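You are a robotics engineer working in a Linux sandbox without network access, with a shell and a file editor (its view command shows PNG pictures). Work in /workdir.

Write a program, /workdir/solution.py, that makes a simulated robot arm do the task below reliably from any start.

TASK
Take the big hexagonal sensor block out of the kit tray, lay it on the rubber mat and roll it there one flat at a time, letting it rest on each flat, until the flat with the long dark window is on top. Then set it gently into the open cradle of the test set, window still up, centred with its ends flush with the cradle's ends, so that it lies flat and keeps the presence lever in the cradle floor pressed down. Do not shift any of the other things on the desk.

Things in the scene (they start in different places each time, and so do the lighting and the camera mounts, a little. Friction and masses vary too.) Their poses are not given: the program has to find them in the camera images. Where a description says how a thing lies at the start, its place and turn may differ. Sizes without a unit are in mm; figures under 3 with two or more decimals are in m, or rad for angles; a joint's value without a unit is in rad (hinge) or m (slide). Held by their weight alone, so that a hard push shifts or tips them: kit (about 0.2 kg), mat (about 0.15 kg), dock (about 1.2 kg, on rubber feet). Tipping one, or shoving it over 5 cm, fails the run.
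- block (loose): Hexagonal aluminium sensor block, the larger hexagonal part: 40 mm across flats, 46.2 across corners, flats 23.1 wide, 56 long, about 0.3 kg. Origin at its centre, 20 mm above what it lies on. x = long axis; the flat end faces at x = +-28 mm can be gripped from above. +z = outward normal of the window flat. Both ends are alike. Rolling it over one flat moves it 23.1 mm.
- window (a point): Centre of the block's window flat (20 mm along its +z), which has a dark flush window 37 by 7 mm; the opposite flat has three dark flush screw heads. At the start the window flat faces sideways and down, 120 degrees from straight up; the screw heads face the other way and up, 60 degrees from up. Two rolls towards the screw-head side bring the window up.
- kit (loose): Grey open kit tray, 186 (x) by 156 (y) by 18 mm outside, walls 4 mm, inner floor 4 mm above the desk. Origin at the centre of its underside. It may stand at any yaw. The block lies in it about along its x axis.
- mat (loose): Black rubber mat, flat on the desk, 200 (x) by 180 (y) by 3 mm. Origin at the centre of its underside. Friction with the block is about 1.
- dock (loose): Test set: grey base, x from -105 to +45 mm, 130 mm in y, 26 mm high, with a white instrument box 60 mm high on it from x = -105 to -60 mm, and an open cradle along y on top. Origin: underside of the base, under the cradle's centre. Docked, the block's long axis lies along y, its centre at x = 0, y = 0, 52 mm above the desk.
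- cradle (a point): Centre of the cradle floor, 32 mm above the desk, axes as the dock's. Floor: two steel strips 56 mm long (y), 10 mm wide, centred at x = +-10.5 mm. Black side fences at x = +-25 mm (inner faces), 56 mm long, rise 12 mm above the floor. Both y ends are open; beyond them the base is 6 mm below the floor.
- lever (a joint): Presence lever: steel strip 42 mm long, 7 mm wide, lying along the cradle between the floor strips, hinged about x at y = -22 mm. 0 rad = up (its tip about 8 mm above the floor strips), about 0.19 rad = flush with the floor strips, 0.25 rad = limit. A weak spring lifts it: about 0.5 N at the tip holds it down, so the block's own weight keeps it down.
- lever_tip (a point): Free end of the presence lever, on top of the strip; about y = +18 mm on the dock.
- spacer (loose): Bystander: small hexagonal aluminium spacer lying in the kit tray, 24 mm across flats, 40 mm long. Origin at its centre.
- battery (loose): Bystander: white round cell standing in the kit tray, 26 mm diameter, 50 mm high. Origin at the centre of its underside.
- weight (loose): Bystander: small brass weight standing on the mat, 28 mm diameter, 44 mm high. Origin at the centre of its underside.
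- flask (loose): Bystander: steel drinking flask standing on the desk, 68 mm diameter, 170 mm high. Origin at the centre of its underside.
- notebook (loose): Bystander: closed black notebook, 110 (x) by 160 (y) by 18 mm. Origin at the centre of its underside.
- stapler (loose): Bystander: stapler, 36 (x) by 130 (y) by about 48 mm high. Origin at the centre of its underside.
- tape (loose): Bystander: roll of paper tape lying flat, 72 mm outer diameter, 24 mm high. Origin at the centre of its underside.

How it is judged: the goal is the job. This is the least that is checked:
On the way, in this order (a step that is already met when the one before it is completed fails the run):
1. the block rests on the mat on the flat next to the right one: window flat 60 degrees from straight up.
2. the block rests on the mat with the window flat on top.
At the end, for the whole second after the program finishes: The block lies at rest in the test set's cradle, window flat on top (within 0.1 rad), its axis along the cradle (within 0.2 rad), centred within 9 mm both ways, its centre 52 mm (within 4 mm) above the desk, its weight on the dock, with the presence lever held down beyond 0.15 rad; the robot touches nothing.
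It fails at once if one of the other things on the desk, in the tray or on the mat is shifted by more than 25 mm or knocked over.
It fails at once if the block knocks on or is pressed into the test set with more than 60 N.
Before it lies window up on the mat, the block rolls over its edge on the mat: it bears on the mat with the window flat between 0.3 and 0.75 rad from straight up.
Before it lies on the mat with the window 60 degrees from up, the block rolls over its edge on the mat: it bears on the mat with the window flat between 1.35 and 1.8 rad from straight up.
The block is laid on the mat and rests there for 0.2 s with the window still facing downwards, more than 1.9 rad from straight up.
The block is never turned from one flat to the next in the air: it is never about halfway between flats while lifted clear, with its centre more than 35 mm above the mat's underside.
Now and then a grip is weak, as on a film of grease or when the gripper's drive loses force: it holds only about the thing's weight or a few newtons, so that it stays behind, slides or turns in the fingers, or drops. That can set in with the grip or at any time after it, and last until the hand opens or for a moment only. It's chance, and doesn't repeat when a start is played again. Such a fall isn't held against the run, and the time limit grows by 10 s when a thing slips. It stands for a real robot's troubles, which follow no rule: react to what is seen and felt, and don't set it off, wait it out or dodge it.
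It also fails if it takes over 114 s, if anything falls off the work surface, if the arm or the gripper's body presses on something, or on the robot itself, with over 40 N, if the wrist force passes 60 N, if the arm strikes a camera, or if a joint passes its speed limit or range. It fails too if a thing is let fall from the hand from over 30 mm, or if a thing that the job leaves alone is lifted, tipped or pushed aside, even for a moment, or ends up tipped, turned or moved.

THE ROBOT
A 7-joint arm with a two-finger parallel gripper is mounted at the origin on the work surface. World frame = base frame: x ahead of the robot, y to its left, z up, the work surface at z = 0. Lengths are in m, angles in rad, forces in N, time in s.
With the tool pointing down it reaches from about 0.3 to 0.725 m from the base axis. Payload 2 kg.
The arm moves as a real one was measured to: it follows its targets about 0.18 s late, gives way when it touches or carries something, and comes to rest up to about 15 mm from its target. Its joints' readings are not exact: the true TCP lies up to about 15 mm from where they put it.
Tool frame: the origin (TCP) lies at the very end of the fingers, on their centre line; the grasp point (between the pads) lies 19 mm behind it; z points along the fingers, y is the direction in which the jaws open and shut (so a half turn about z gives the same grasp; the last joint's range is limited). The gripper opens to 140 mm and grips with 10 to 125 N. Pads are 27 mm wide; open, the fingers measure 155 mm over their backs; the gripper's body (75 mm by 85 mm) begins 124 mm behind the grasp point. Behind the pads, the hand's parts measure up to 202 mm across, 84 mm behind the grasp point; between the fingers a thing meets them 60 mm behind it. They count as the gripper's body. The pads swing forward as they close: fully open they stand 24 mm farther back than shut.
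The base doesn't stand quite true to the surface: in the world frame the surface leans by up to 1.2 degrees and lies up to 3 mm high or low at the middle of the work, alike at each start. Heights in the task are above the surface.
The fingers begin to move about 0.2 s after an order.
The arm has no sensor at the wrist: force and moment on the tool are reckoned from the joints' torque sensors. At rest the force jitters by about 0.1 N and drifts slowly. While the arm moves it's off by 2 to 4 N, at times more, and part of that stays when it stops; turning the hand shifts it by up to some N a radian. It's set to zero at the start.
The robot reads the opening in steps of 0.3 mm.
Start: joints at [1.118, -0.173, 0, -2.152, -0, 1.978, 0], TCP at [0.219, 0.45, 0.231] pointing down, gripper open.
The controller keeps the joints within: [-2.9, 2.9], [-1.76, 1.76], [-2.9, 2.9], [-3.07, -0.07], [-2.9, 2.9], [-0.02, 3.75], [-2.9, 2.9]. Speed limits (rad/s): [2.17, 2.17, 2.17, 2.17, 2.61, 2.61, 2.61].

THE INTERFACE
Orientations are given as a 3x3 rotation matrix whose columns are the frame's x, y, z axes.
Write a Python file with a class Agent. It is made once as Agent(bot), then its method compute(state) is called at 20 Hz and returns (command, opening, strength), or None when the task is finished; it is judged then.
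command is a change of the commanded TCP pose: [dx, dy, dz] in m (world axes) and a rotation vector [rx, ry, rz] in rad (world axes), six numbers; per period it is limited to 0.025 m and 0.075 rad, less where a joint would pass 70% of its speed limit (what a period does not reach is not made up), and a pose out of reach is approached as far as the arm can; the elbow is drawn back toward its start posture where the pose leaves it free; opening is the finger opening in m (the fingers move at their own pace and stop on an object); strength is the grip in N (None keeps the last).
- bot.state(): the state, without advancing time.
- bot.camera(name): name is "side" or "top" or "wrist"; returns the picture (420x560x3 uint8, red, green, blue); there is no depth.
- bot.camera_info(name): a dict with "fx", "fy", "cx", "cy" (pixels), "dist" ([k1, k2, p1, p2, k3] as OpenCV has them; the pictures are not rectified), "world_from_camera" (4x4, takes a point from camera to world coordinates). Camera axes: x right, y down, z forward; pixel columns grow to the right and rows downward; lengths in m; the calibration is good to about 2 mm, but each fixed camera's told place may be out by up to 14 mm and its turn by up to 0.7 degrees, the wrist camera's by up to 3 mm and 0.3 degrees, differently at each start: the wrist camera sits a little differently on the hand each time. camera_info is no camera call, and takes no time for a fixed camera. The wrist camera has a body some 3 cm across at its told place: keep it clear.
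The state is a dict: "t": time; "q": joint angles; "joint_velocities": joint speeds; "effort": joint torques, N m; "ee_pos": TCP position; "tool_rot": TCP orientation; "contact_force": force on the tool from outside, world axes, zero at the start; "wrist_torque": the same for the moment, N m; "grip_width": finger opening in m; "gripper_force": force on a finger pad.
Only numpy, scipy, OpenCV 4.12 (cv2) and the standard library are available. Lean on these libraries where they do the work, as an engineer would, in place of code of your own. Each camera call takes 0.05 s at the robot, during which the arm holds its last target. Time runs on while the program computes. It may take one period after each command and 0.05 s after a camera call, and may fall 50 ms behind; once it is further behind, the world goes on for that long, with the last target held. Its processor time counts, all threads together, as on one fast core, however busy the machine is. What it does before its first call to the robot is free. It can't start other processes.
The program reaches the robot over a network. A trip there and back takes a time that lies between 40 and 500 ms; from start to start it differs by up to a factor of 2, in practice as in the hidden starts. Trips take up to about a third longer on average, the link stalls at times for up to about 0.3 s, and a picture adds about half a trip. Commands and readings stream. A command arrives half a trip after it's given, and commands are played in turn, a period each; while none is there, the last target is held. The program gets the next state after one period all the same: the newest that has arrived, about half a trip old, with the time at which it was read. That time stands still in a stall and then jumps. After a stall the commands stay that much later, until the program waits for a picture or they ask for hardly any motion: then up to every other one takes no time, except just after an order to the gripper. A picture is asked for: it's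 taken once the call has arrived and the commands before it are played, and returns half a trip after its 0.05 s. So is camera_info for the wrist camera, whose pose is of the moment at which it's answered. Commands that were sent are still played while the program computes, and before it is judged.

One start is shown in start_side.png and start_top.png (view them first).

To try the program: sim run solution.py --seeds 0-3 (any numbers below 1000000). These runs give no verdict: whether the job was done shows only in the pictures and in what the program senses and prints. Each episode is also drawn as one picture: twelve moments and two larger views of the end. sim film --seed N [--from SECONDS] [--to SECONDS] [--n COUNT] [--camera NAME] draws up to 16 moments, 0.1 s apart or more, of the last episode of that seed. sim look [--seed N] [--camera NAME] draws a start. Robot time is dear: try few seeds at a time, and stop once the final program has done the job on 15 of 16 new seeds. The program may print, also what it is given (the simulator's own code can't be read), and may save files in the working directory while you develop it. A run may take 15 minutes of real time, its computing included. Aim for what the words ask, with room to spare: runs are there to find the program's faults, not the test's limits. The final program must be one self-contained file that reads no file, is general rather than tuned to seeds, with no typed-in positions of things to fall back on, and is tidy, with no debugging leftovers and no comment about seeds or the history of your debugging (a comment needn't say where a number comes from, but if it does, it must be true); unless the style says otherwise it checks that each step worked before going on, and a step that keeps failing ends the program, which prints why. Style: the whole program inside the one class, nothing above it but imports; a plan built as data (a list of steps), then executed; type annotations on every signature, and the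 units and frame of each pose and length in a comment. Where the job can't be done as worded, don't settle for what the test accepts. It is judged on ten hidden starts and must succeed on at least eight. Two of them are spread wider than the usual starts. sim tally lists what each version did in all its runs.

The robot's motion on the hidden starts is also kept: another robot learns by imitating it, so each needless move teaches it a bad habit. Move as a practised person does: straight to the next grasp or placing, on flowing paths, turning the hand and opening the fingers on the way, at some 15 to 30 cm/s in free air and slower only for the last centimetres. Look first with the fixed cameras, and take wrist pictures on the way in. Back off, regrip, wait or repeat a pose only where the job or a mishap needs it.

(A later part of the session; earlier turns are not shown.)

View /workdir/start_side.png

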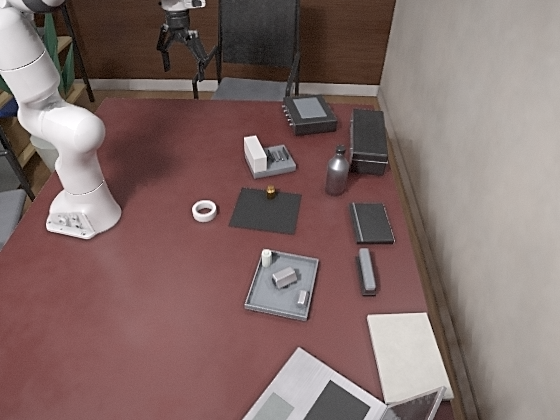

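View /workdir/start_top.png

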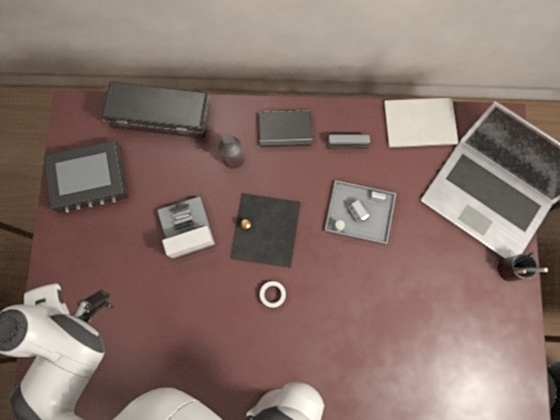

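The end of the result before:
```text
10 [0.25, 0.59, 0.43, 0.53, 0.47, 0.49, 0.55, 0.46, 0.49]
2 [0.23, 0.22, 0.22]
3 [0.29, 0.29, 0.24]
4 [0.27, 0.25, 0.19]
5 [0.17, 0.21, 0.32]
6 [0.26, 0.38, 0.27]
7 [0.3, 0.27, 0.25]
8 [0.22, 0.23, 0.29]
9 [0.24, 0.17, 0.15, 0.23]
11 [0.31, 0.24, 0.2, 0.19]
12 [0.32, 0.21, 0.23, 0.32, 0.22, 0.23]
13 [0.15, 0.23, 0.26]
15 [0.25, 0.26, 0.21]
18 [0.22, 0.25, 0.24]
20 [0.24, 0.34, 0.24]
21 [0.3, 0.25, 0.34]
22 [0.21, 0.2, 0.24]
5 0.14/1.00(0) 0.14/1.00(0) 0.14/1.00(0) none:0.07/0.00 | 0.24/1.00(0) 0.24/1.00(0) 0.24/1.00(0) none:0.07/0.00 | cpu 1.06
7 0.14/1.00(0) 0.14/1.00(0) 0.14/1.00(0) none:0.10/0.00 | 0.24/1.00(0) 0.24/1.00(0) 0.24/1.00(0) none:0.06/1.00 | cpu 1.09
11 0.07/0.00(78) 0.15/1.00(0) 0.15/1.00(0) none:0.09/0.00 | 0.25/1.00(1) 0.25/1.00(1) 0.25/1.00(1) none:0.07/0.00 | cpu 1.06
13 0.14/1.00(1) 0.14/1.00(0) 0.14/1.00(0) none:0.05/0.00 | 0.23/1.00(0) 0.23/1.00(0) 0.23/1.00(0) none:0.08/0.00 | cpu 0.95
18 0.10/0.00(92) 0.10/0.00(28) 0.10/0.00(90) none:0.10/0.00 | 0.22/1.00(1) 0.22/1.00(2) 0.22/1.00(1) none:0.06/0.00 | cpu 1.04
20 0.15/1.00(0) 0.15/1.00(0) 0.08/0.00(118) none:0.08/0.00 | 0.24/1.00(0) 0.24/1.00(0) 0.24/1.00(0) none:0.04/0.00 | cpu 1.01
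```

```bash
cd /workdir; python3 - <<'E'
import sys;sys.path.insert(0,'/workdir/dev')
from common import *
ims=[]
for s in (2,3,4,5,6,7,8,9,10,11,12,13,15,18,20,21,22):
    log,views,matches,events=pickle.load(open(f'/workdir/data/run{s}.pkl','rb'));A=Agent(Fake(log[0]))
    v=views[2];V=A._view(v['rgb'],v['info']);m=[m for m in matches if m[0]==2 and m[1]=='block'][0];p=m[2]
    print(s,'%.2f'%m[3],A._score(V,'block shape',A._level(p,p[2])[None],.0012), 'top cam flat',A._turns(A._facing(v['prior']['block'],p[3])),A._turns(p))
    if s in(11,18,20): ims.append(crop(A,V,[('block',p)],70,600))
sheet(ims,3)
E
```

View /workdir/m.png

```text
2 0.22 [0.3242] top cam flat 2 2
3 0.24 [0.3703] top cam flat 2 2
4 0.21 [0.3117] top cam flat 2 2
5 0.15 [0.3712] top cam flat -2 -2
6 0.19 [0.3259] top cam flat 2 2
7 0.14 [0.3536] top cam flat -2 -2
8 0.18 [0.3097] top cam flat 2 2
9 0.19 [0.3898] top cam flat 2 2
10 0.13 [0.3525] top cam flat -2 -2
11 0.16 [0.2387] top cam flat 2 2
12 0.18 [0.4236] top cam flat -2 -2
13 0.15 [0.3598] top cam flat -2 -2
15 0.20 [0.3885] top cam flat 2 2
18 0.11 [0.3007] top cam flat -2 -2
20 0.16 [0.2798] top cam flat 2 2
21 0.20 [0.3919] top cam flat 2 2
22 0.19 [0.3498] top cam flat 2 2
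```

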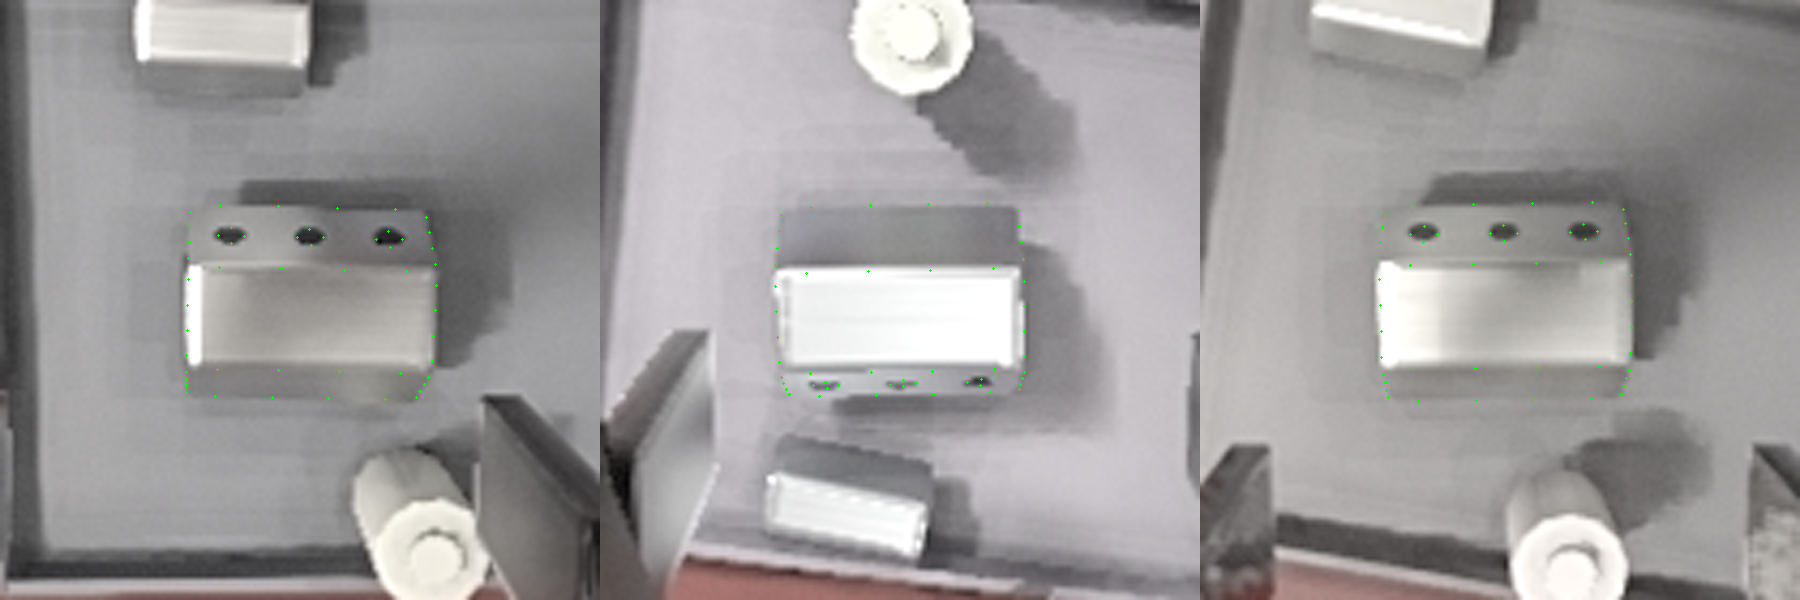

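```bash
cd /workdir; PYTHONPATH=dev python3 - <<'E'
from ed import *
rep('''        def window_not_down(poses: np.ndarray) -> np.ndarray:
            return ~np.isclose(np.abs(poses[..., 4]), 2 * self.FLAT)

''','')
rep("(0.0035, 0.0028), window_not_down)","(0.0035, 0.0028), self._not_as_issued)")
rep('''    def _see_flask(''','''    def _not_as_issued(self, blocks: np.ndarray) -> np.ndarray:
        """1 for each pose whose window is not two flats from the top, as it is at the start; else 0."""
        return 1.0 - np.isclose(np.abs(blocks[..., 4]), 2 * self.FLAT)

    def _see_flask(''')
rep("            return trust * rolled + 0.0005 * ((poses[..., 2] - self._floor(poses) - self.APOTHEM) / 0.001) ** 2\n",
"""            afloat = (poses[..., 2] - self._floor(poses) - self.APOTHEM) / 0.001  # mm
            return trust * rolled + 0.0005 * afloat ** 2 + (0.0 if self.astray else 0.1) * self._not_as_issued(poses)
""")
between("        near = self.block\n","        if self.seen:\n            self.block = self._facing(block",'''        grid = resting(self.block, 0.03, 0.003)
        if reach > 0.03:
            far, _ = self._match(view, "block shape", resting(self.block, reach, 0.004), (0.002, 0.002, 0, 0.05, 0),
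                                 (0.003, 0.001), far_off, keep=80)
            grid = np.r_[grid, resting(far, 0.009, 0.003)]
        block, _ = self._match_block(view, grid, (0.002, 0.002, 0.0015, 0.04, 0), (0.0022, 0.0009), prior)
        outline = self._score(view, "block shape", self._level(block, block[2])[None], 0.0012)[0]
        self.seen = outline > (0.18 if self.astray else 0.12)
''')
rep("self.LENGTH / 2 - 0.0005))","self.LENGTH / 2 - 0.0005), weight=1.5)")
rep('''(x, 0, 0),
                             weight=2.0, **dark)''','''(x, 0, 0),
                             weight=1.5, **dark)''')
rep("y * np.pi / 2, 1.0, weight=2.0,","y * np.pi / 2, 1.0, weight=2.5,")
rep("trust=0.05 if turns","trust=0.04 if turns")
rep("np.minimum(0.3 * off[..., 4], 0.04)","np.minimum(0.3 * off[..., 4], 0.035)")
rep("if score < 0.1:\n            raise self.Mishap","if score < 0.08:\n            raise self.Mishap")
save()
s=open('dev/t_wide.py').read()
s=s.replace("        for k in range(3):","        A.astray=True\n        for k in range(3):").replace("        if i==2: A._see_tray(V)","        A.astray=i!=2\n        if i==2: A._see_tray(V)")
open('dev/t_wide.py','w').write(s)
s=open('dev/t_blk.py').read()
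s=s.replace("ok=A._see_block(V,.024,.3)","A.astray=i!=2;A._see_block(V,.03,1.57 if i==2 else .3,.04 if i in(3,4) else .01);A.q=ms[-1]*A.seen").replace("            t=[l for l in log if l['t']>v","            o.append('h%.2f'%ms[-4])\n            t=[l for l in log if l['t']>v")
open('dev/t_blk.py','w').write(s)
E
python3 dev/t_wide.py 4 5 7 8 9 11 13 18 20 | cut -c1-150; python3 dev/t_blk.py 2 3 4 5 6 7 8 9 11 13 15 18 20 21 22; sed -i 's/A.flask\[:2\]/A.flasks[0,:2]/; s/,A.flask)/,A.flasks[0])/' dev/t_top.py; python3 dev/t_top.py | sed 's/\[(.*)\]//' | cut -c1-40 | paste - - -; awk 'length>120' solution.py
```

```text
4 0.16/1.00(0) 0.16/1.00(0) 0.16/1.00(0) none:0.06/0.00 | 0.20/1.00(0) 0.20/1.00(0) 0.20/1.00(1) none:0.06/1.00 | cpu 0.84
5 0.14/1.00(0) 0.14/1.00(0) 0.14/1.00(0) none:0.04/0.00 | 0.22/1.00(0) 0.22/1.00(0) 0.22/1.00(0) none:0.05/1.00 | cpu 0.89
7 0.14/1.00(0) 0.14/1.00(0) 0.14/1.00(1) none:0.06/0.00 | 0.22/1.00(0) 0.22/1.00(0) 0.22/1.00(0) none:0.07/1.00 | cpu 0.89
8 0.16/1.00(0) 0.16/1.00(0) 0.16/1.00(0) none:0.06/0.00 | 0.22/1.00(0) 0.22/1.00(0) 0.22/1.00(0) none:0.07/1.00 | cpu 0.83
9 0.18/1.00(1) 0.18/1.00(0) 0.18/1.00(0) none:0.04/0.00 | 0.21/1.00(0) 0.21/1.00(0) 0.21/1.00(0) none:0.04/1.00 | cpu 0.94
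11 0.14/1.00(0) 0.06/0.00(121) 0.07/0.00(118) none:0.05/1.00 | 0.23/1.00(0) 0.23/1.00(0) 0.23/1.00(0) none:0.03/0.00 | cpu 0.79
13 0.14/1.00(0) 0.14/1.00(0) 0.14/1.00(0) none:0.04/1.00 | 0.22/1.00(1) 0.22/1.00(0) 0.22/1.00(1) none:0.04/0.00 | cpu 0.82
18 0.11/1.00(2) 0.11/1.00(1) 0.11/1.00(1) none:0.07/0.00 | 0.20/1.00(1) 0.20/1.00(0) 0.20/1.00(0) none:0.05/1.00 | cpu 0.85
20 0.07/0.00(84) 0.14/1.00(0) 0.14/1.00(0) none:0.07/0.00 | 0.23/1.00(0) 0.23/1.00(1) 0.23/1.00(0) none:0.04/0.00 | cpu 0.82
2 2 dz-1.0 s0.17 m0.08 | 2 dz+1.8 s0.16 m0.03 | 1 dz+2.5 s0.24 m0.08 | 0 dz+2.5 s0.26 m0.10 | h0.16 | H z11.5 x1.0 res-0.2 | 0 dz-0.0 s0.23 m0.09
3 2 dz-1.1 s0.19 m0.07 | 2 dz+1.1 s0.18 m0.03 | 1 dz+0.0 s0.23 m0.08 | 0 dz+0.5 s0.24 m0.09 | h0.16 | H z6.5 x-1.9 res+1.0 | 0 dz+1.3 s0.25 m0.09
4 2 dz-0.9 s0.17 m0.06 | 2 dz+1.0 s0.17 m0.03 | 1 dz+0.9 s0.24 m0.07 | 0 dz+1.1 s0.25 m0.09 | h0.16 | H z3.0 x-2.6 res+1.4 | 0 dz+0.4 s0.21 m0.08
5 -2 dz+0.3 s0.15 m0.03 | -2 dz+0.2 s0.15 m0.01 | -1 dz+0.5 s0.25 m0.10 | 0 dz+0.5 s0.25 m0.10 | h0.17 | H z8.2 x4.4 res+1.4 | 0 dz+1.7 s0.23 m0.09
6 2 dz-0.2 s0.17 m0.06 | 2 dz+0.1 s0.19 m0.02 | 1 dz-0.2 s0.25 m0.08 | 0 dz+1.1 s0.24 m0.09 | h0.16 | H z8.1 x0.5 res+2.4 | 0 dz+0.5 s0.23 m0.10
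7 -2 dz+0.2 s0.15 m0.04 | -2 dz-1.2 s0.15 m0.01 | -1 dz-1.5 s0.25 m0.09 | 0 dz-1.1 s0.27 m0.09 | h0.15 | H z8.9 x-1.1 res+1.6 | 0 dz+0.8 s0.23 m0.09
8 2 dz-0.5 s0.17 m0.06 | 2 dz+2.0 s0.18 m0.02 | 1 dz+2.8 s0.24 m0.08 | 0 dz+1.7 s0.26 m0.09 | h0.18 | H z6.4 x-3.8 res-0.5 | 0 dz+1.3 s0.23 m0.09
9 2 dz+1.6 s0.19 m0.08 | 2 dz+0.6 s0.15 m0.03 | 1 dz+0.0 s0.21 m0.07 | 0 dz-0.1 s0.24 m0.10 | 0 dz+0.3 s0.24 m0.09 | h0.15 | H z7.1 x1.3 res+2.0 | 0 dz+1.5 s0.22 m0.09
11 2 dz-0.4 s0.15 m0.07 | 2 dz-0.9 s0.19 m0.04 | 1 dz-1.9 s0.23 m0.07 | 0 dz-0.4 s0.23 m0.10 | -1 dz-0.8 s0.18 m0.07 | -1 dz+0.0 s0.22 m0.09 | 0 dz-0.1 s0.22 m0.10 | h0.19 | H z10.4 x1.1 res+1.7 | 0 dz+1.2 s0.24 m0.09
13 -2 dz+0.3 s0.15 m0.04 | -2 dz+1.1 s0.14 m-0.00 | -1 dz+1.2 s0.26 m0.09 | 0 dz-0.6 s0.22 m0.10 | h0.17 | H z7.0 x-4.3 res+3.4 | 0 dz+1.6 s0.23 m0.09
15 2 dz-0.8 s0.19 m0.07 | 2 dz+1.2 s0.15 m0.03 | 1 dz+0.5 s0.16 m0.04 | 0 dz-0.0 s0.24 m0.10 | h0.14 | H z10.7 x2.0 res+2.4 | 0 dz+0.5 s0.24 m0.10
18 -2 dz+0.9 s0.12 m0.02 | -2 dz-0.5 s0.17 m0.01 | -1 dz-0.7 s0.26 m0.09 | 0 dz-1.3 s0.24 m0.11 | h0.15 | H z7.2 x-1.7 res+2.9 | 0 dz+1.0 s0.21 m0.08
20 2 dz-0.9 s0.15 m0.06 | 2 dz+1.2 s0.16 m0.03 | 1 dz+1.2 s0.20 m0.07 | 0 dz+0.2 s0.25 m0.10 | h0.15 | H z8.0 x-2.1 res+0.4 | 0 dz+2.3 s0.24 m0.08
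21 2 dz-1.2 s0.19 m0.07 | 2 dz+1.7 s0.15 m0.02 | 1 dz+1.0 s0.20 m0.07 | 0 dz+0.4 s0.26 m0.10 | h0.17 | H z8.1 x3.1 res+1.5 | 0 dz+0.7 s0.25 m0.09
22 2 dz+1.0 s0.18 m0.05 | 2 dz+1.9 s0.17 m0.03 | 1 dz+1.2 s0.23 m0.08 | 0 dz+0.2 s0.27 m0.09 | h0.20 | H z7.8 x3.4 res+0.5 | 0 dz+0.7 s0.23 m0.09
0 0.30  -2 [0.8825 0.11  ] [ 0.5605 -0.0	1 0.26  -2 [0.6775 0.338 ] [ 0.6122  0.1	2 0.25  2 [0.7285 0.159 ] [ 0.5391 -0.10
3 0.24  -2 [0.801 0.149] [ 0.5622 -0.041	4 0.24  2 [0.7545 0.177 ] [ 0.4822 -0.00	5 0.25  2 [0.761 0.184] [ 0.5208  0.0406
6 0.26  -2 [0.768 0.154] [ 0.6444  0.020	7 0.25  2 [0.754 0.173] [ 0.6449 -0.0412	8 0.27  2 [ 0.7055 -0.254 ] [ 0.4759 -0.
9 0.25  2 [0.785 0.18 ] [ 0.4632  0.109 	10 0.29  -2 [0.885 0.154] [0.659  0.1078	11 0.23  2 [0.7425 0.159 ] [ 0.519  -0.0
12 0.26  -2 [0.717 0.261] [ 0.6425  0.08	13 0.28  -2 [0.7285 0.287 ] [ 0.6895  0.	14 0.26  -2 [0.7075 0.222 ] [0.5573 0.04
15 0.25  -2 [0.752 0.163] [0.6736 0.0043	16 0.23  2 [0.7335 0.229 ] [ 0.5098 -0.0	17 0.26  -2 [0.785 0.191] [ 0.4067 -0.05
18 0.23  -2 [0.682 0.273] [0.6524 0.103 	19 0.25  -2 [0.8035 0.187 ] [ 0.6018 -0.	20 0.25  2 [0.7705 0.119 ] [ 0.5256 -0.0
21 0.24  -2 [0.782 0.208] [ 0.6297 -0.11	22 0.25  2 [0.6845 0.275 ] [ 0.6508  0.1	23 0.24  2 [0.7825 0.135 ] [ 0.5972  0.0
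```

```bash
cd /workdir; PYTHONPATH=dev python3 - <<'E'
from ed import *
rep("block, _ = self._match_block(view, grid, (0.002, 0.002, 0.0015","block, score = self._match_block(view, grid, (0.002, 0.002, 0.0015")
rep("self.seen = outline > (0.18 if self.astray else 0.12)","self.seen = (score > 0.085 and outline > 0.18) if self.astray else score > 0.05")
save()
E
python3 dev/t_wide.py 4 5 7 8 9 13 18 | cut -c1-150; md5sum solution.py; sim run solution.py --seeds 1000-1007 | grep -v "printed"
```

```text
4 0.16/1.00(0) 0.16/1.00(0) 0.16/1.00(0) none:0.06/0.00 | 0.20/1.00(0) 0.20/1.00(0) 0.20/1.00(1) none:0.06/0.00 | cpu 1.02
5 0.14/1.00(0) 0.14/1.00(0) 0.14/1.00(0) none:0.04/0.00 | 0.22/1.00(0) 0.22/1.00(0) 0.22/1.00(0) none:0.05/0.00 | cpu 0.97
7 0.14/1.00(0) 0.14/1.00(0) 0.14/1.00(1) none:0.06/0.00 | 0.22/1.00(0) 0.22/1.00(0) 0.22/1.00(0) none:0.07/0.00 | cpu 0.78
8 0.16/1.00(0) 0.16/1.00(0) 0.16/1.00(0) none:0.06/0.00 | 0.22/1.00(0) 0.22/1.00(0) 0.22/1.00(0) none:0.07/0.00 | cpu 0.77
9 0.18/1.00(1) 0.18/1.00(0) 0.18/1.00(0) none:0.04/0.00 | 0.21/1.00(0) 0.21/1.00(0) 0.21/1.00(0) none:0.04/0.00 | cpu 0.85
13 0.14/1.00(0) 0.14/1.00(0) 0.14/1.00(0) none:0.04/0.00 | 0.22/1.00(0) 0.22/1.00(0) 0.22/1.00(0) none:0.04/0.00 | cpu 0.73
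18 0.11/1.00(1) 0.11/1.00(1) 0.11/1.00(1) none:0.07/0.00 | 0.20/1.00(0) 0.20/1.00(0) 0.20/1.00(1) none:0.05/0.00 | cpu 0.82
eac7f07cfcd177fc818f50ac8dd3d3f4  solution.py
seed 1000: ran (34.0 s, 0.23 s of it while the program computed)
  peaks (forces smoothed over 0.04 s; joint_speed as a share of its limit): {'wrist_N': 10.68, 'joint_speed': 0.48}
     12.6 s  done: lay the block on the mat
     18.2 s  done: roll it to the flat next to the right one
     24.0 s  done: roll it window up
     32.6 s  done: set it into the cradle
seed 1001: ran (32.64 s, 0.23 s of it while the program computed)
  peaks (forces smoothed over 0.04 s; joint_speed as a share of its limit): {'wrist_N': 10.26, 'joint_speed': 0.47}
     11.8 s  done: lay the block on the mat
     17.6 s  done: roll it to the flat next to the right one
     23.0 s  done: roll it window up
     31.2 s  done: set it into the cradle
seed 1002: ran (35.76 s, 0.25 s of it while the program computed)
  peaks (forces smoothed over 0.04 s; joint_speed as a share of its limit): {'wrist_N': 11.33, 'joint_speed': 0.47}
     13.7 s  done: lay the block on the mat
     19.6 s  done: roll it to the flat next to the right one
     25.5 s  done: roll it window up
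     34.4 s  done: set it into the cradle
seed 1003: ran (34.93 s, 0.23 s of it while the program computed)
  peaks (forces smoothed over 0.04 s; joint_speed as a share of its limit): {'wrist_N': 12.5, 'joint_speed': 0.48}
     12.9 s  done: lay the block on the mat
     19.1 s  done: roll it to the flat next to the right one
     24.2 s  done: roll it window up
     33.6 s  done: set it into the cradle
seed 1004: ran (33.46 s, 0.23 s of it while the program computed)
  peaks (forces smoothed over 0.04 s; joint_speed as a share of its limit): {'wrist_N': 12.87, 'joint_speed': 0.5}
     10.7 s  done: lay the block on the mat
     17.1 s  done: roll it to the flat next to the right one
     22.9 s  done: roll it window up
     32.0 s  done: set it into the cradle
seed 1005: ran (34.68 s, 0.26 s of it while the program computed)
  peaks (forces smoothed over 0.04 s; joint_speed as a share of its limit): {'wrist_N': 9.68, 'joint_speed': 0.5}
     11.9 s  done: lay the block on the mat
     18.8 s  done: roll it to the flat next to the right one
     24.8 s  done: roll it window up
     33.2 s  done: set it into the cradle
seed 1006: ran (44.63 s, 0.53 s of it while the program computed)
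  peaks (forces smoothed over 0.04 s; joint_speed as a share of its limit): {'wrist_N': 10.46, 'joint_speed': 0.49}
     14.2 s  done: lay the block on the mat
     20.8 s  done: roll it to the flat next to the right one
     27.9 s  done: roll it window up
     30.6 s  mishap: the block slipped out of the fingers
     43.2 s  done: set it into the cradle
seed 1007: ran (37.16 s, 0.25 s of it while the program computed)
  peaks (forces smoothed over 0.04 s; joint_speed as a share of its limit): {'wrist_N': 12.23, 'joint_speed': 0.48}
     14.6 s  done: lay the block on the mat
     21.4 s  done: roll it to the flat next to the right one
     27.6 s  done: roll it window up
     35.7 s  done: set it into the cradle
seed 1000 drawn, picture: /workdir/pics/film_58_1000.png
seed 1001 drawn, picture: /workdir/pics/film_58_1001.png
seed 1002 drawn, picture: /workdir/pics/film_58_1002.png
seed 1003 drawn, picture: /workdir/pics/film_58_1003.png
seed 1004 drawn, picture: /workdir/pics/film_58_1004.png
seed 1005 drawn, picture: /workdir/pics/film_58_1005.png
seed 1006 drawn, picture: /workdir/pics/film_58_1006.png
seed 1007 drawn, picture: /workdir/pics/film_58_1007.png
8 run
```

```bash
cd /workdir; sim run solution.py --seeds 1008-1015 | grep -v "printed\|drawn\|done: lay\|done: roll"; python3 - <<'E'
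import cv2,glob,numpy as np
F=[cv2.imread(sorted(glob.glob(f'pics/film_*_{s}.png'))[-1]) for s in range(1000,1016)]
W=[cv2.resize(f[675+110:675+290,200:420],None,fx=2,fy=2,interpolation=cv2.INTER_CUBIC) for f in F]
cv2.imwrite('m.png',np.vstack([np.hstack(W[i:i+4]) for i in range(0,16,4)]))
T=[f[675+80:675+380,600+60:600+540] for f in F]
cv2.imwrite('p.png',np.vstack([np.hstack(T[i:i+4]) for i in range(0,16,4)]))
E
```

View /workdir/m.png

View /workdir/p.png

```text
seed 1008: ran (33.87 s, 0.22 s of it while the program computed)
  peaks (forces smoothed over 0.04 s; joint_speed as a share of its limit): {'wrist_N': 11.53, 'joint_speed': 0.47}
     32.5 s  done: set it into the cradle
seed 1009: ran (30.39 s, 0.27 s of it while the program computed)
  peaks (forces smoothed over 0.04 s; joint_speed as a share of its limit): {'wrist_N': 11.27, 'joint_speed': 0.48}
     29.0 s  done: set it into the cradle
seed 1010: ran (33.78 s, 0.19 s of it while the program computed)
  peaks (forces smoothed over 0.04 s; joint_speed as a share of its limit): {'wrist_N': 9.47, 'joint_speed': 0.43}
     32.4 s  done: set it into the cradle
seed 1011: ran (34.98 s, 0.2 s of it while the program computed)
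  peaks (forces smoothed over 0.04 s; joint_speed as a share of its limit): {'wrist_N': 9.85, 'joint_speed': 0.5}
     33.6 s  done: set it into the cradle
seed 1012: ran (34.08 s, 0.25 s of it while the program computed)
  peaks (forces smoothed over 0.04 s; joint_speed as a share of its limit): {'wrist_N': 11.03, 'joint_speed': 0.51}
     32.7 s  done: set it into the cradle
seed 1013: ran (32.39 s, 0.25 s of it while the program computed)
  peaks (forces smoothed over 0.04 s; joint_speed as a share of its limit): {'wrist_N': 15.26, 'joint_speed': 0.5}
     31.0 s  done: set it into the cradle
seed 1014: ran (37.73 s, 0.28 s of it while the program computed)
  peaks (forces smoothed over 0.04 s; joint_speed as a share of its limit): {'wrist_N': 8.18, 'joint_speed': 0.43}
     36.3 s  done: set it into the cradle
seed 1015: ran (33.21 s, 0.23 s of it while the program computed)
  peaks (forces smoothed over 0.04 s; joint_speed as a share of its limit): {'wrist_N': 9.16, 'joint_speed': 0.47}
     31.8 s  done: set it into the cradle
8 run
```

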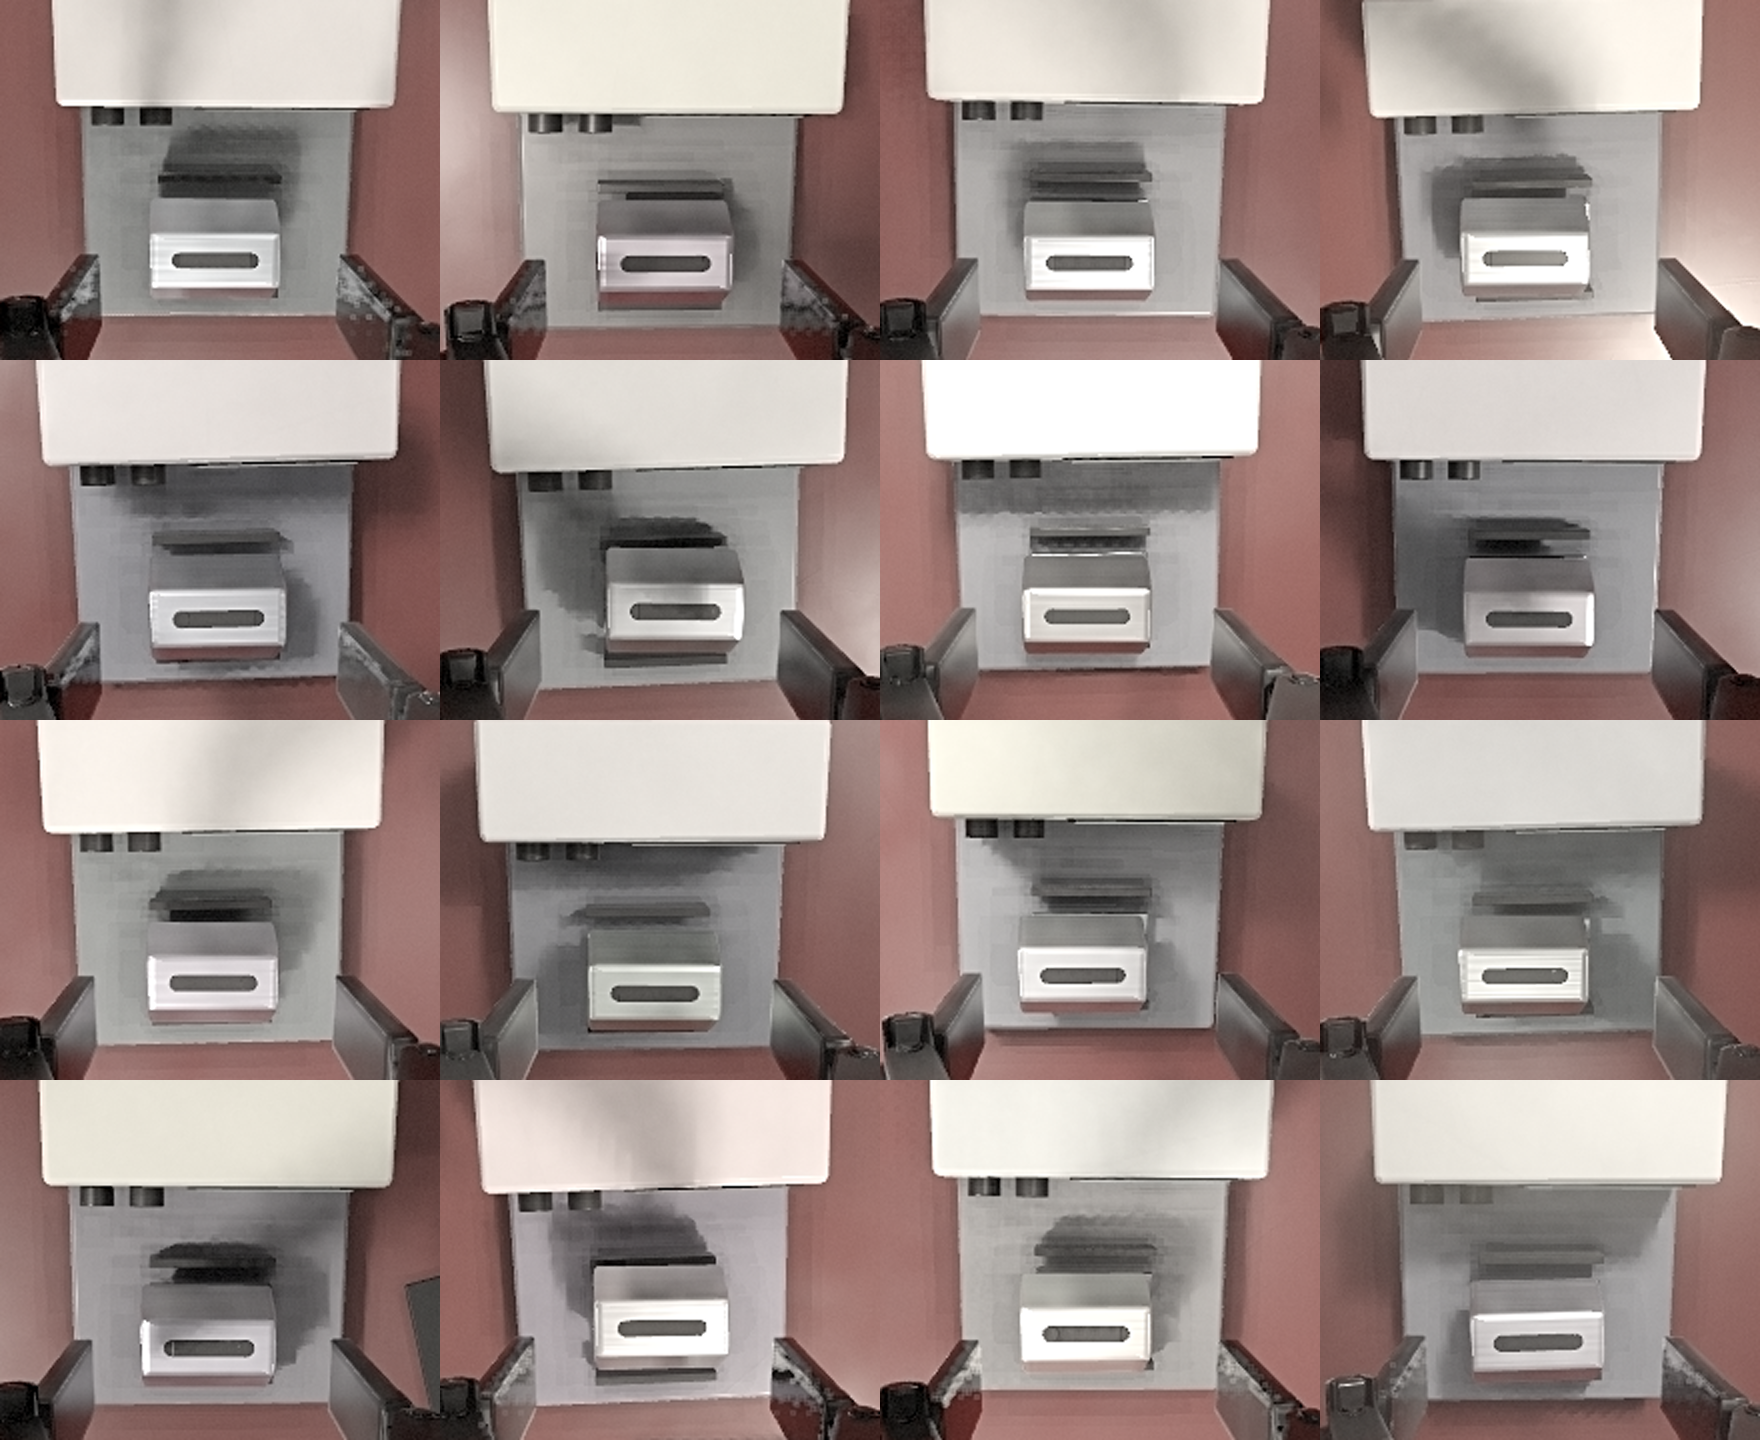

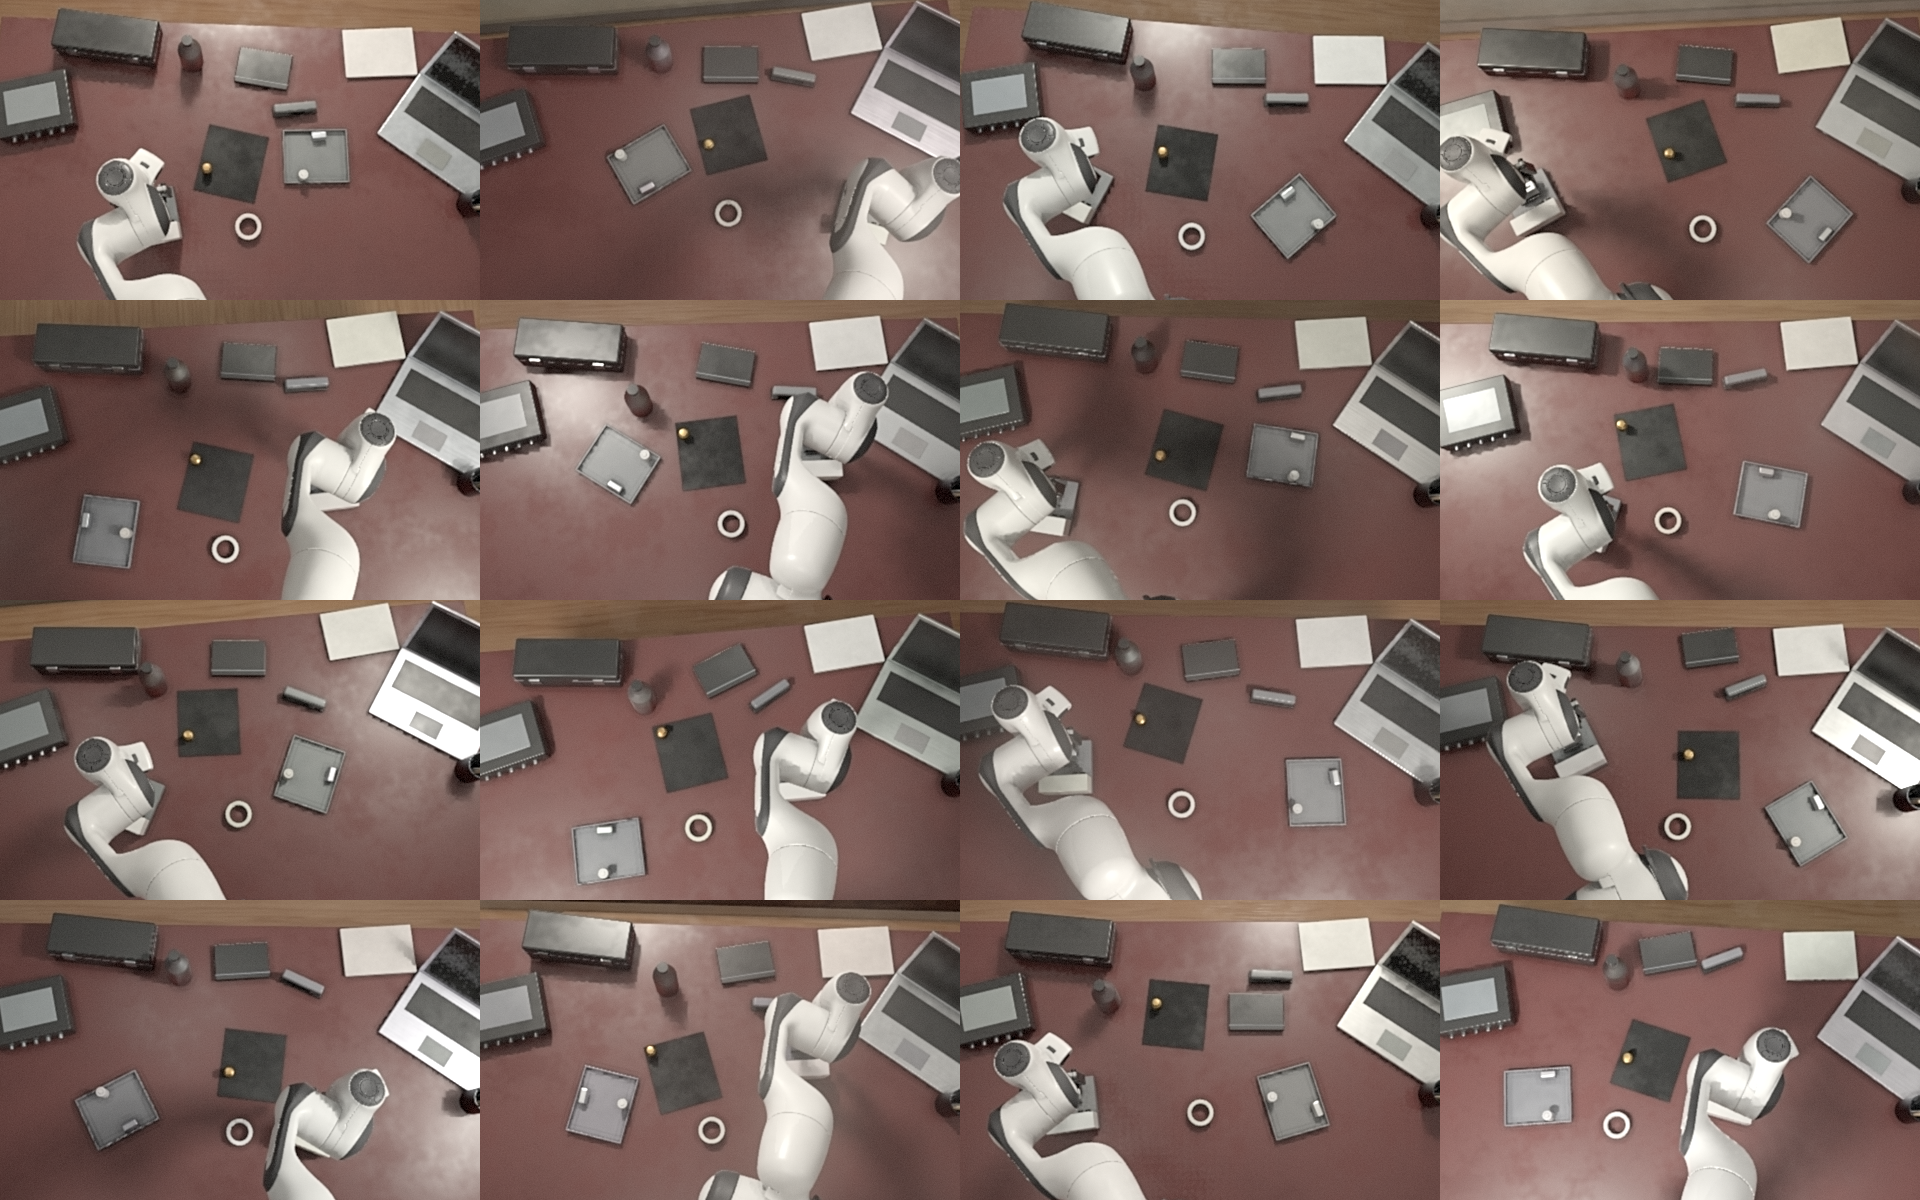

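```bash
cd /workdir; sim film --seed 1006 --from 28.8 --to 36.3 --n 16 --camera wrist; python3 - <<'E'
import cv2,glob,subprocess,numpy as np
D=[]
for s in range(1000,1016):
    p=subprocess.run(f'sim look --seed {s} --camera top',shell=True,capture_output=True,text=True).stdout.split()[-1]
    a=cv2.imread(p);b=cv2.resize(cv2.imread(sorted(glob.glob(f'pics/film_*_{s}.png'))[-1])[675:,600:],(560,420),interpolation=cv2.INTER_AREA)
    g=[cv2.GaussianBlur(x.astype(np.float32),(0,0),1) for x in (a,b)]
    c=[]
    for x in g:
        y=(x[...,1]-x[...,0])[130:330,150:400];w=np.clip(y-.6*y.max(),0,None);m=cv2.moments(w);c.append(np.array([m['m10'],m['m01']])/m['m00'])
    print(s,'weight shift %.1f mm'%(np.linalg.norm(c[0]-c[1])*2.9),end='; ')
    d=g[0]-g[1];d-=cv2.GaussianBlur(d,(0,0),8)
    D.append(np.clip(np.abs(d)*5,0,255).astype(np.uint8)[75:355,56:504])
cv2.imwrite('m.png',np.vstack([np.hstack(D[i:i+4]) for i in range(0,16,4)]))
E
echo; ls -t pics/part* | head -1; md5sum solution.py; sim tally | tail -8; grep -n -i "seed\|debug\|lambda\|open(" solution.py; python3 - <<'E'
import ast
t=ast.parse(open('/workdir/solution.py').read())
print([type(n).__name__ for n in t.body])
print([f.name for f in ast.walk(t) if isinstance(f,ast.FunctionDef) and (f.returns is None or any(a.annotation is None for a in f.args.args if a.arg!='self'))])
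src=open('/workdir/solution.py').read()
print([f.name for f in ast.walk(t) if isinstance(f,ast.FunctionDef) and src.count(f.name)<2])
E
```

View /workdir/m.png

```text
picture: /workdir/pics/part_2_1006.png
1000 weight shift 10.9 mm; 1001 weight shift 14.7 mm; 1002 weight shift 12.1 mm; 1003 weight shift 13.6 mm; 1004 weight shift 11.9 mm; 1005 weight shift 14.0 mm; 1006 weight shift 11.6 mm; 1007 weight shift 14.1 mm; 1008 weight shift 13.0 mm; 1009 weight shift 13.5 mm; 1010 weight shift 14.7 mm; 1011 weight shift 15.1 mm; 1012 weight shift 12.4 mm; 1013 weight shift 11.2 mm; 1014 weight shift 16.8 mm; 1015 weight shift 11.4 mm; 
pics/part_2_1006.png
eac7f07cfcd177fc818f50ac8dd3d3f4  solution.py
version 4, dev/logged.py: 1 runs, on seeds 0; peak wrist force 13 N, highest fall 0 mm, largest shift of a thing to be left alone 0 mm
version 5, dev/logged.py: 1 runs, on seeds 1; peak wrist force 9 N, highest fall 0 mm, largest shift of a thing to be left alone 0 mm
version 6, dev/logged.py: 4 runs, on seeds 2-5; peak wrist force 21 N, highest fall 0 mm, largest shift of a thing to be left alone 0 mm
version 7, dev/logged.py: 5 runs, on seeds 5-9; peak wrist force 16 N, highest fall 0 mm, largest shift of a thing to be left alone 0 mm
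version 8, dev/logged.py: 3 runs, on seeds 10-12; peak wrist force 60 N, highest fall 65 mm, largest shift of a thing to be left alone 6 mm
version 9, dev/logged.py: 6 runs, on seeds 10,13,15,18,20,22; peak wrist force 11 N, highest fall 65 mm, largest shift of a thing to be left alone 8 mm
version 10, dev/logged.py: 5 runs, on seeds 10,13,18,20-21; peak wrist force 35 N, highest fall 65 mm, largest shift of a thing to be left alone 4 mm
version 11, solution.py as it stands: 16 runs, on seeds 1000-1015; peak wrist force 15 N, highest fall 8 mm, largest shift of a thing to be left alone 0 mm
['Import', 'ImportFrom', 'ImportFrom', 'Import', 'Import', 'ImportFrom', 'ImportFrom', 'ImportFrom', 'ClassDef']
[]
['__init__', 'compute']
```

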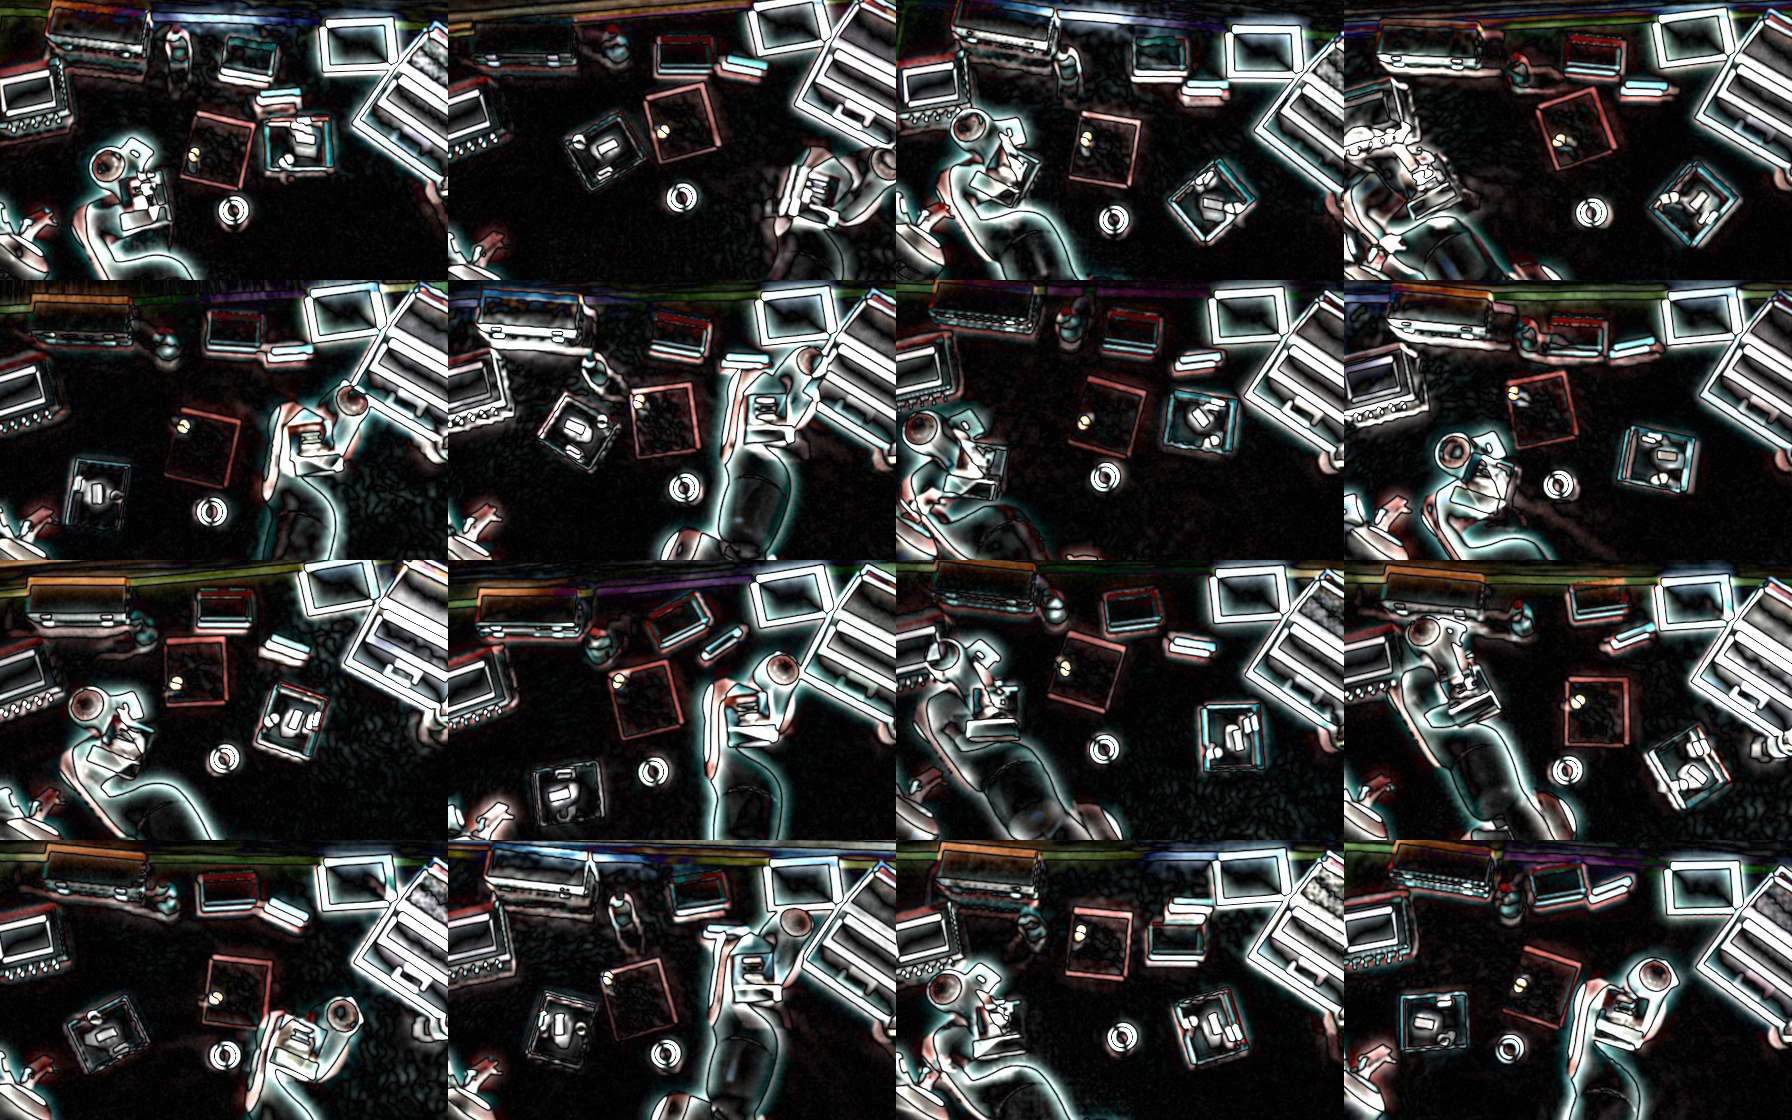

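View /workdir/pics/part_2_1006.png

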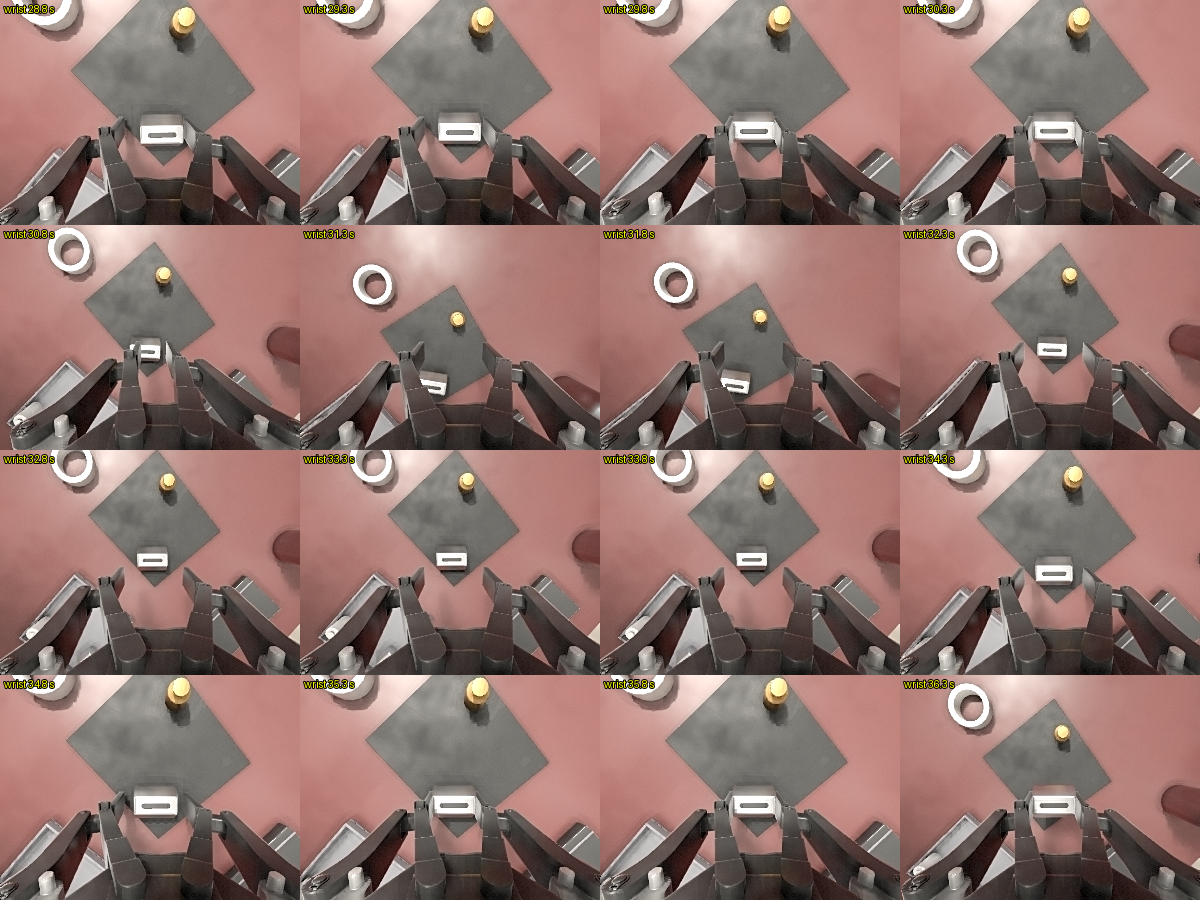

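```bash
cd /workdir && md5sum solution.py && sim tally | tail -30
```

```text
eac7f07cfcd177fc818f50ac8dd3d3f4  solution.py
version 1, dev/probe0.py: 1 runs, on seeds 0; peak wrist force 0 N, highest fall 0 mm, largest shift of a thing to be left alone 0 mm
version 2, dev/probe0.py: 23 runs, on seeds 1-23; peak wrist force 0 N, highest fall 0 mm, largest shift of a thing to be left alone 0 mm
version 3, dev/probe1.py: 1 runs, on seeds 0; peak wrist force 22 N, highest fall 0 mm, largest shift of a thing to be left alone 0 mm
version 4, dev/logged.py: 1 runs, on seeds 0; peak wrist force 13 N, highest fall 0 mm, largest shift of a thing to be left alone 0 mm
version 5, dev/logged.py: 1 runs, on seeds 1; peak wrist force 9 N, highest fall 0 mm, largest shift of a thing to be left alone 0 mm
version 6, dev/logged.py: 4 runs, on seeds 2-5; peak wrist force 21 N, highest fall 0 mm, largest shift of a thing to be left alone 0 mm
version 7, dev/logged.py: 5 runs, on seeds 5-9; peak wrist force 16 N, highest fall 0 mm, largest shift of a thing to be left alone 0 mm
version 8, dev/logged.py: 3 runs, on seeds 10-12; peak wrist force 60 N, highest fall 65 mm, largest shift of a thing to be left alone 6 mm
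version 9, dev/logged.py: 6 runs, on seeds 10,13,15,18,20,22; peak wrist force 11 N, highest fall 65 mm, largest shift of a thing to be left alone 8 mm
version 10, dev/logged.py: 5 runs, on seeds 10,13,18,20-21; peak wrist force 35 N, highest fall 65 mm, largest shift of a thing to be left alone 4 mm
version 11, solution.py as it stands: 16 runs, on seeds 1000-1015; peak wrist force 15 N, highest fall 8 mm, largest shift of a thing to be left alone 0 mm
```

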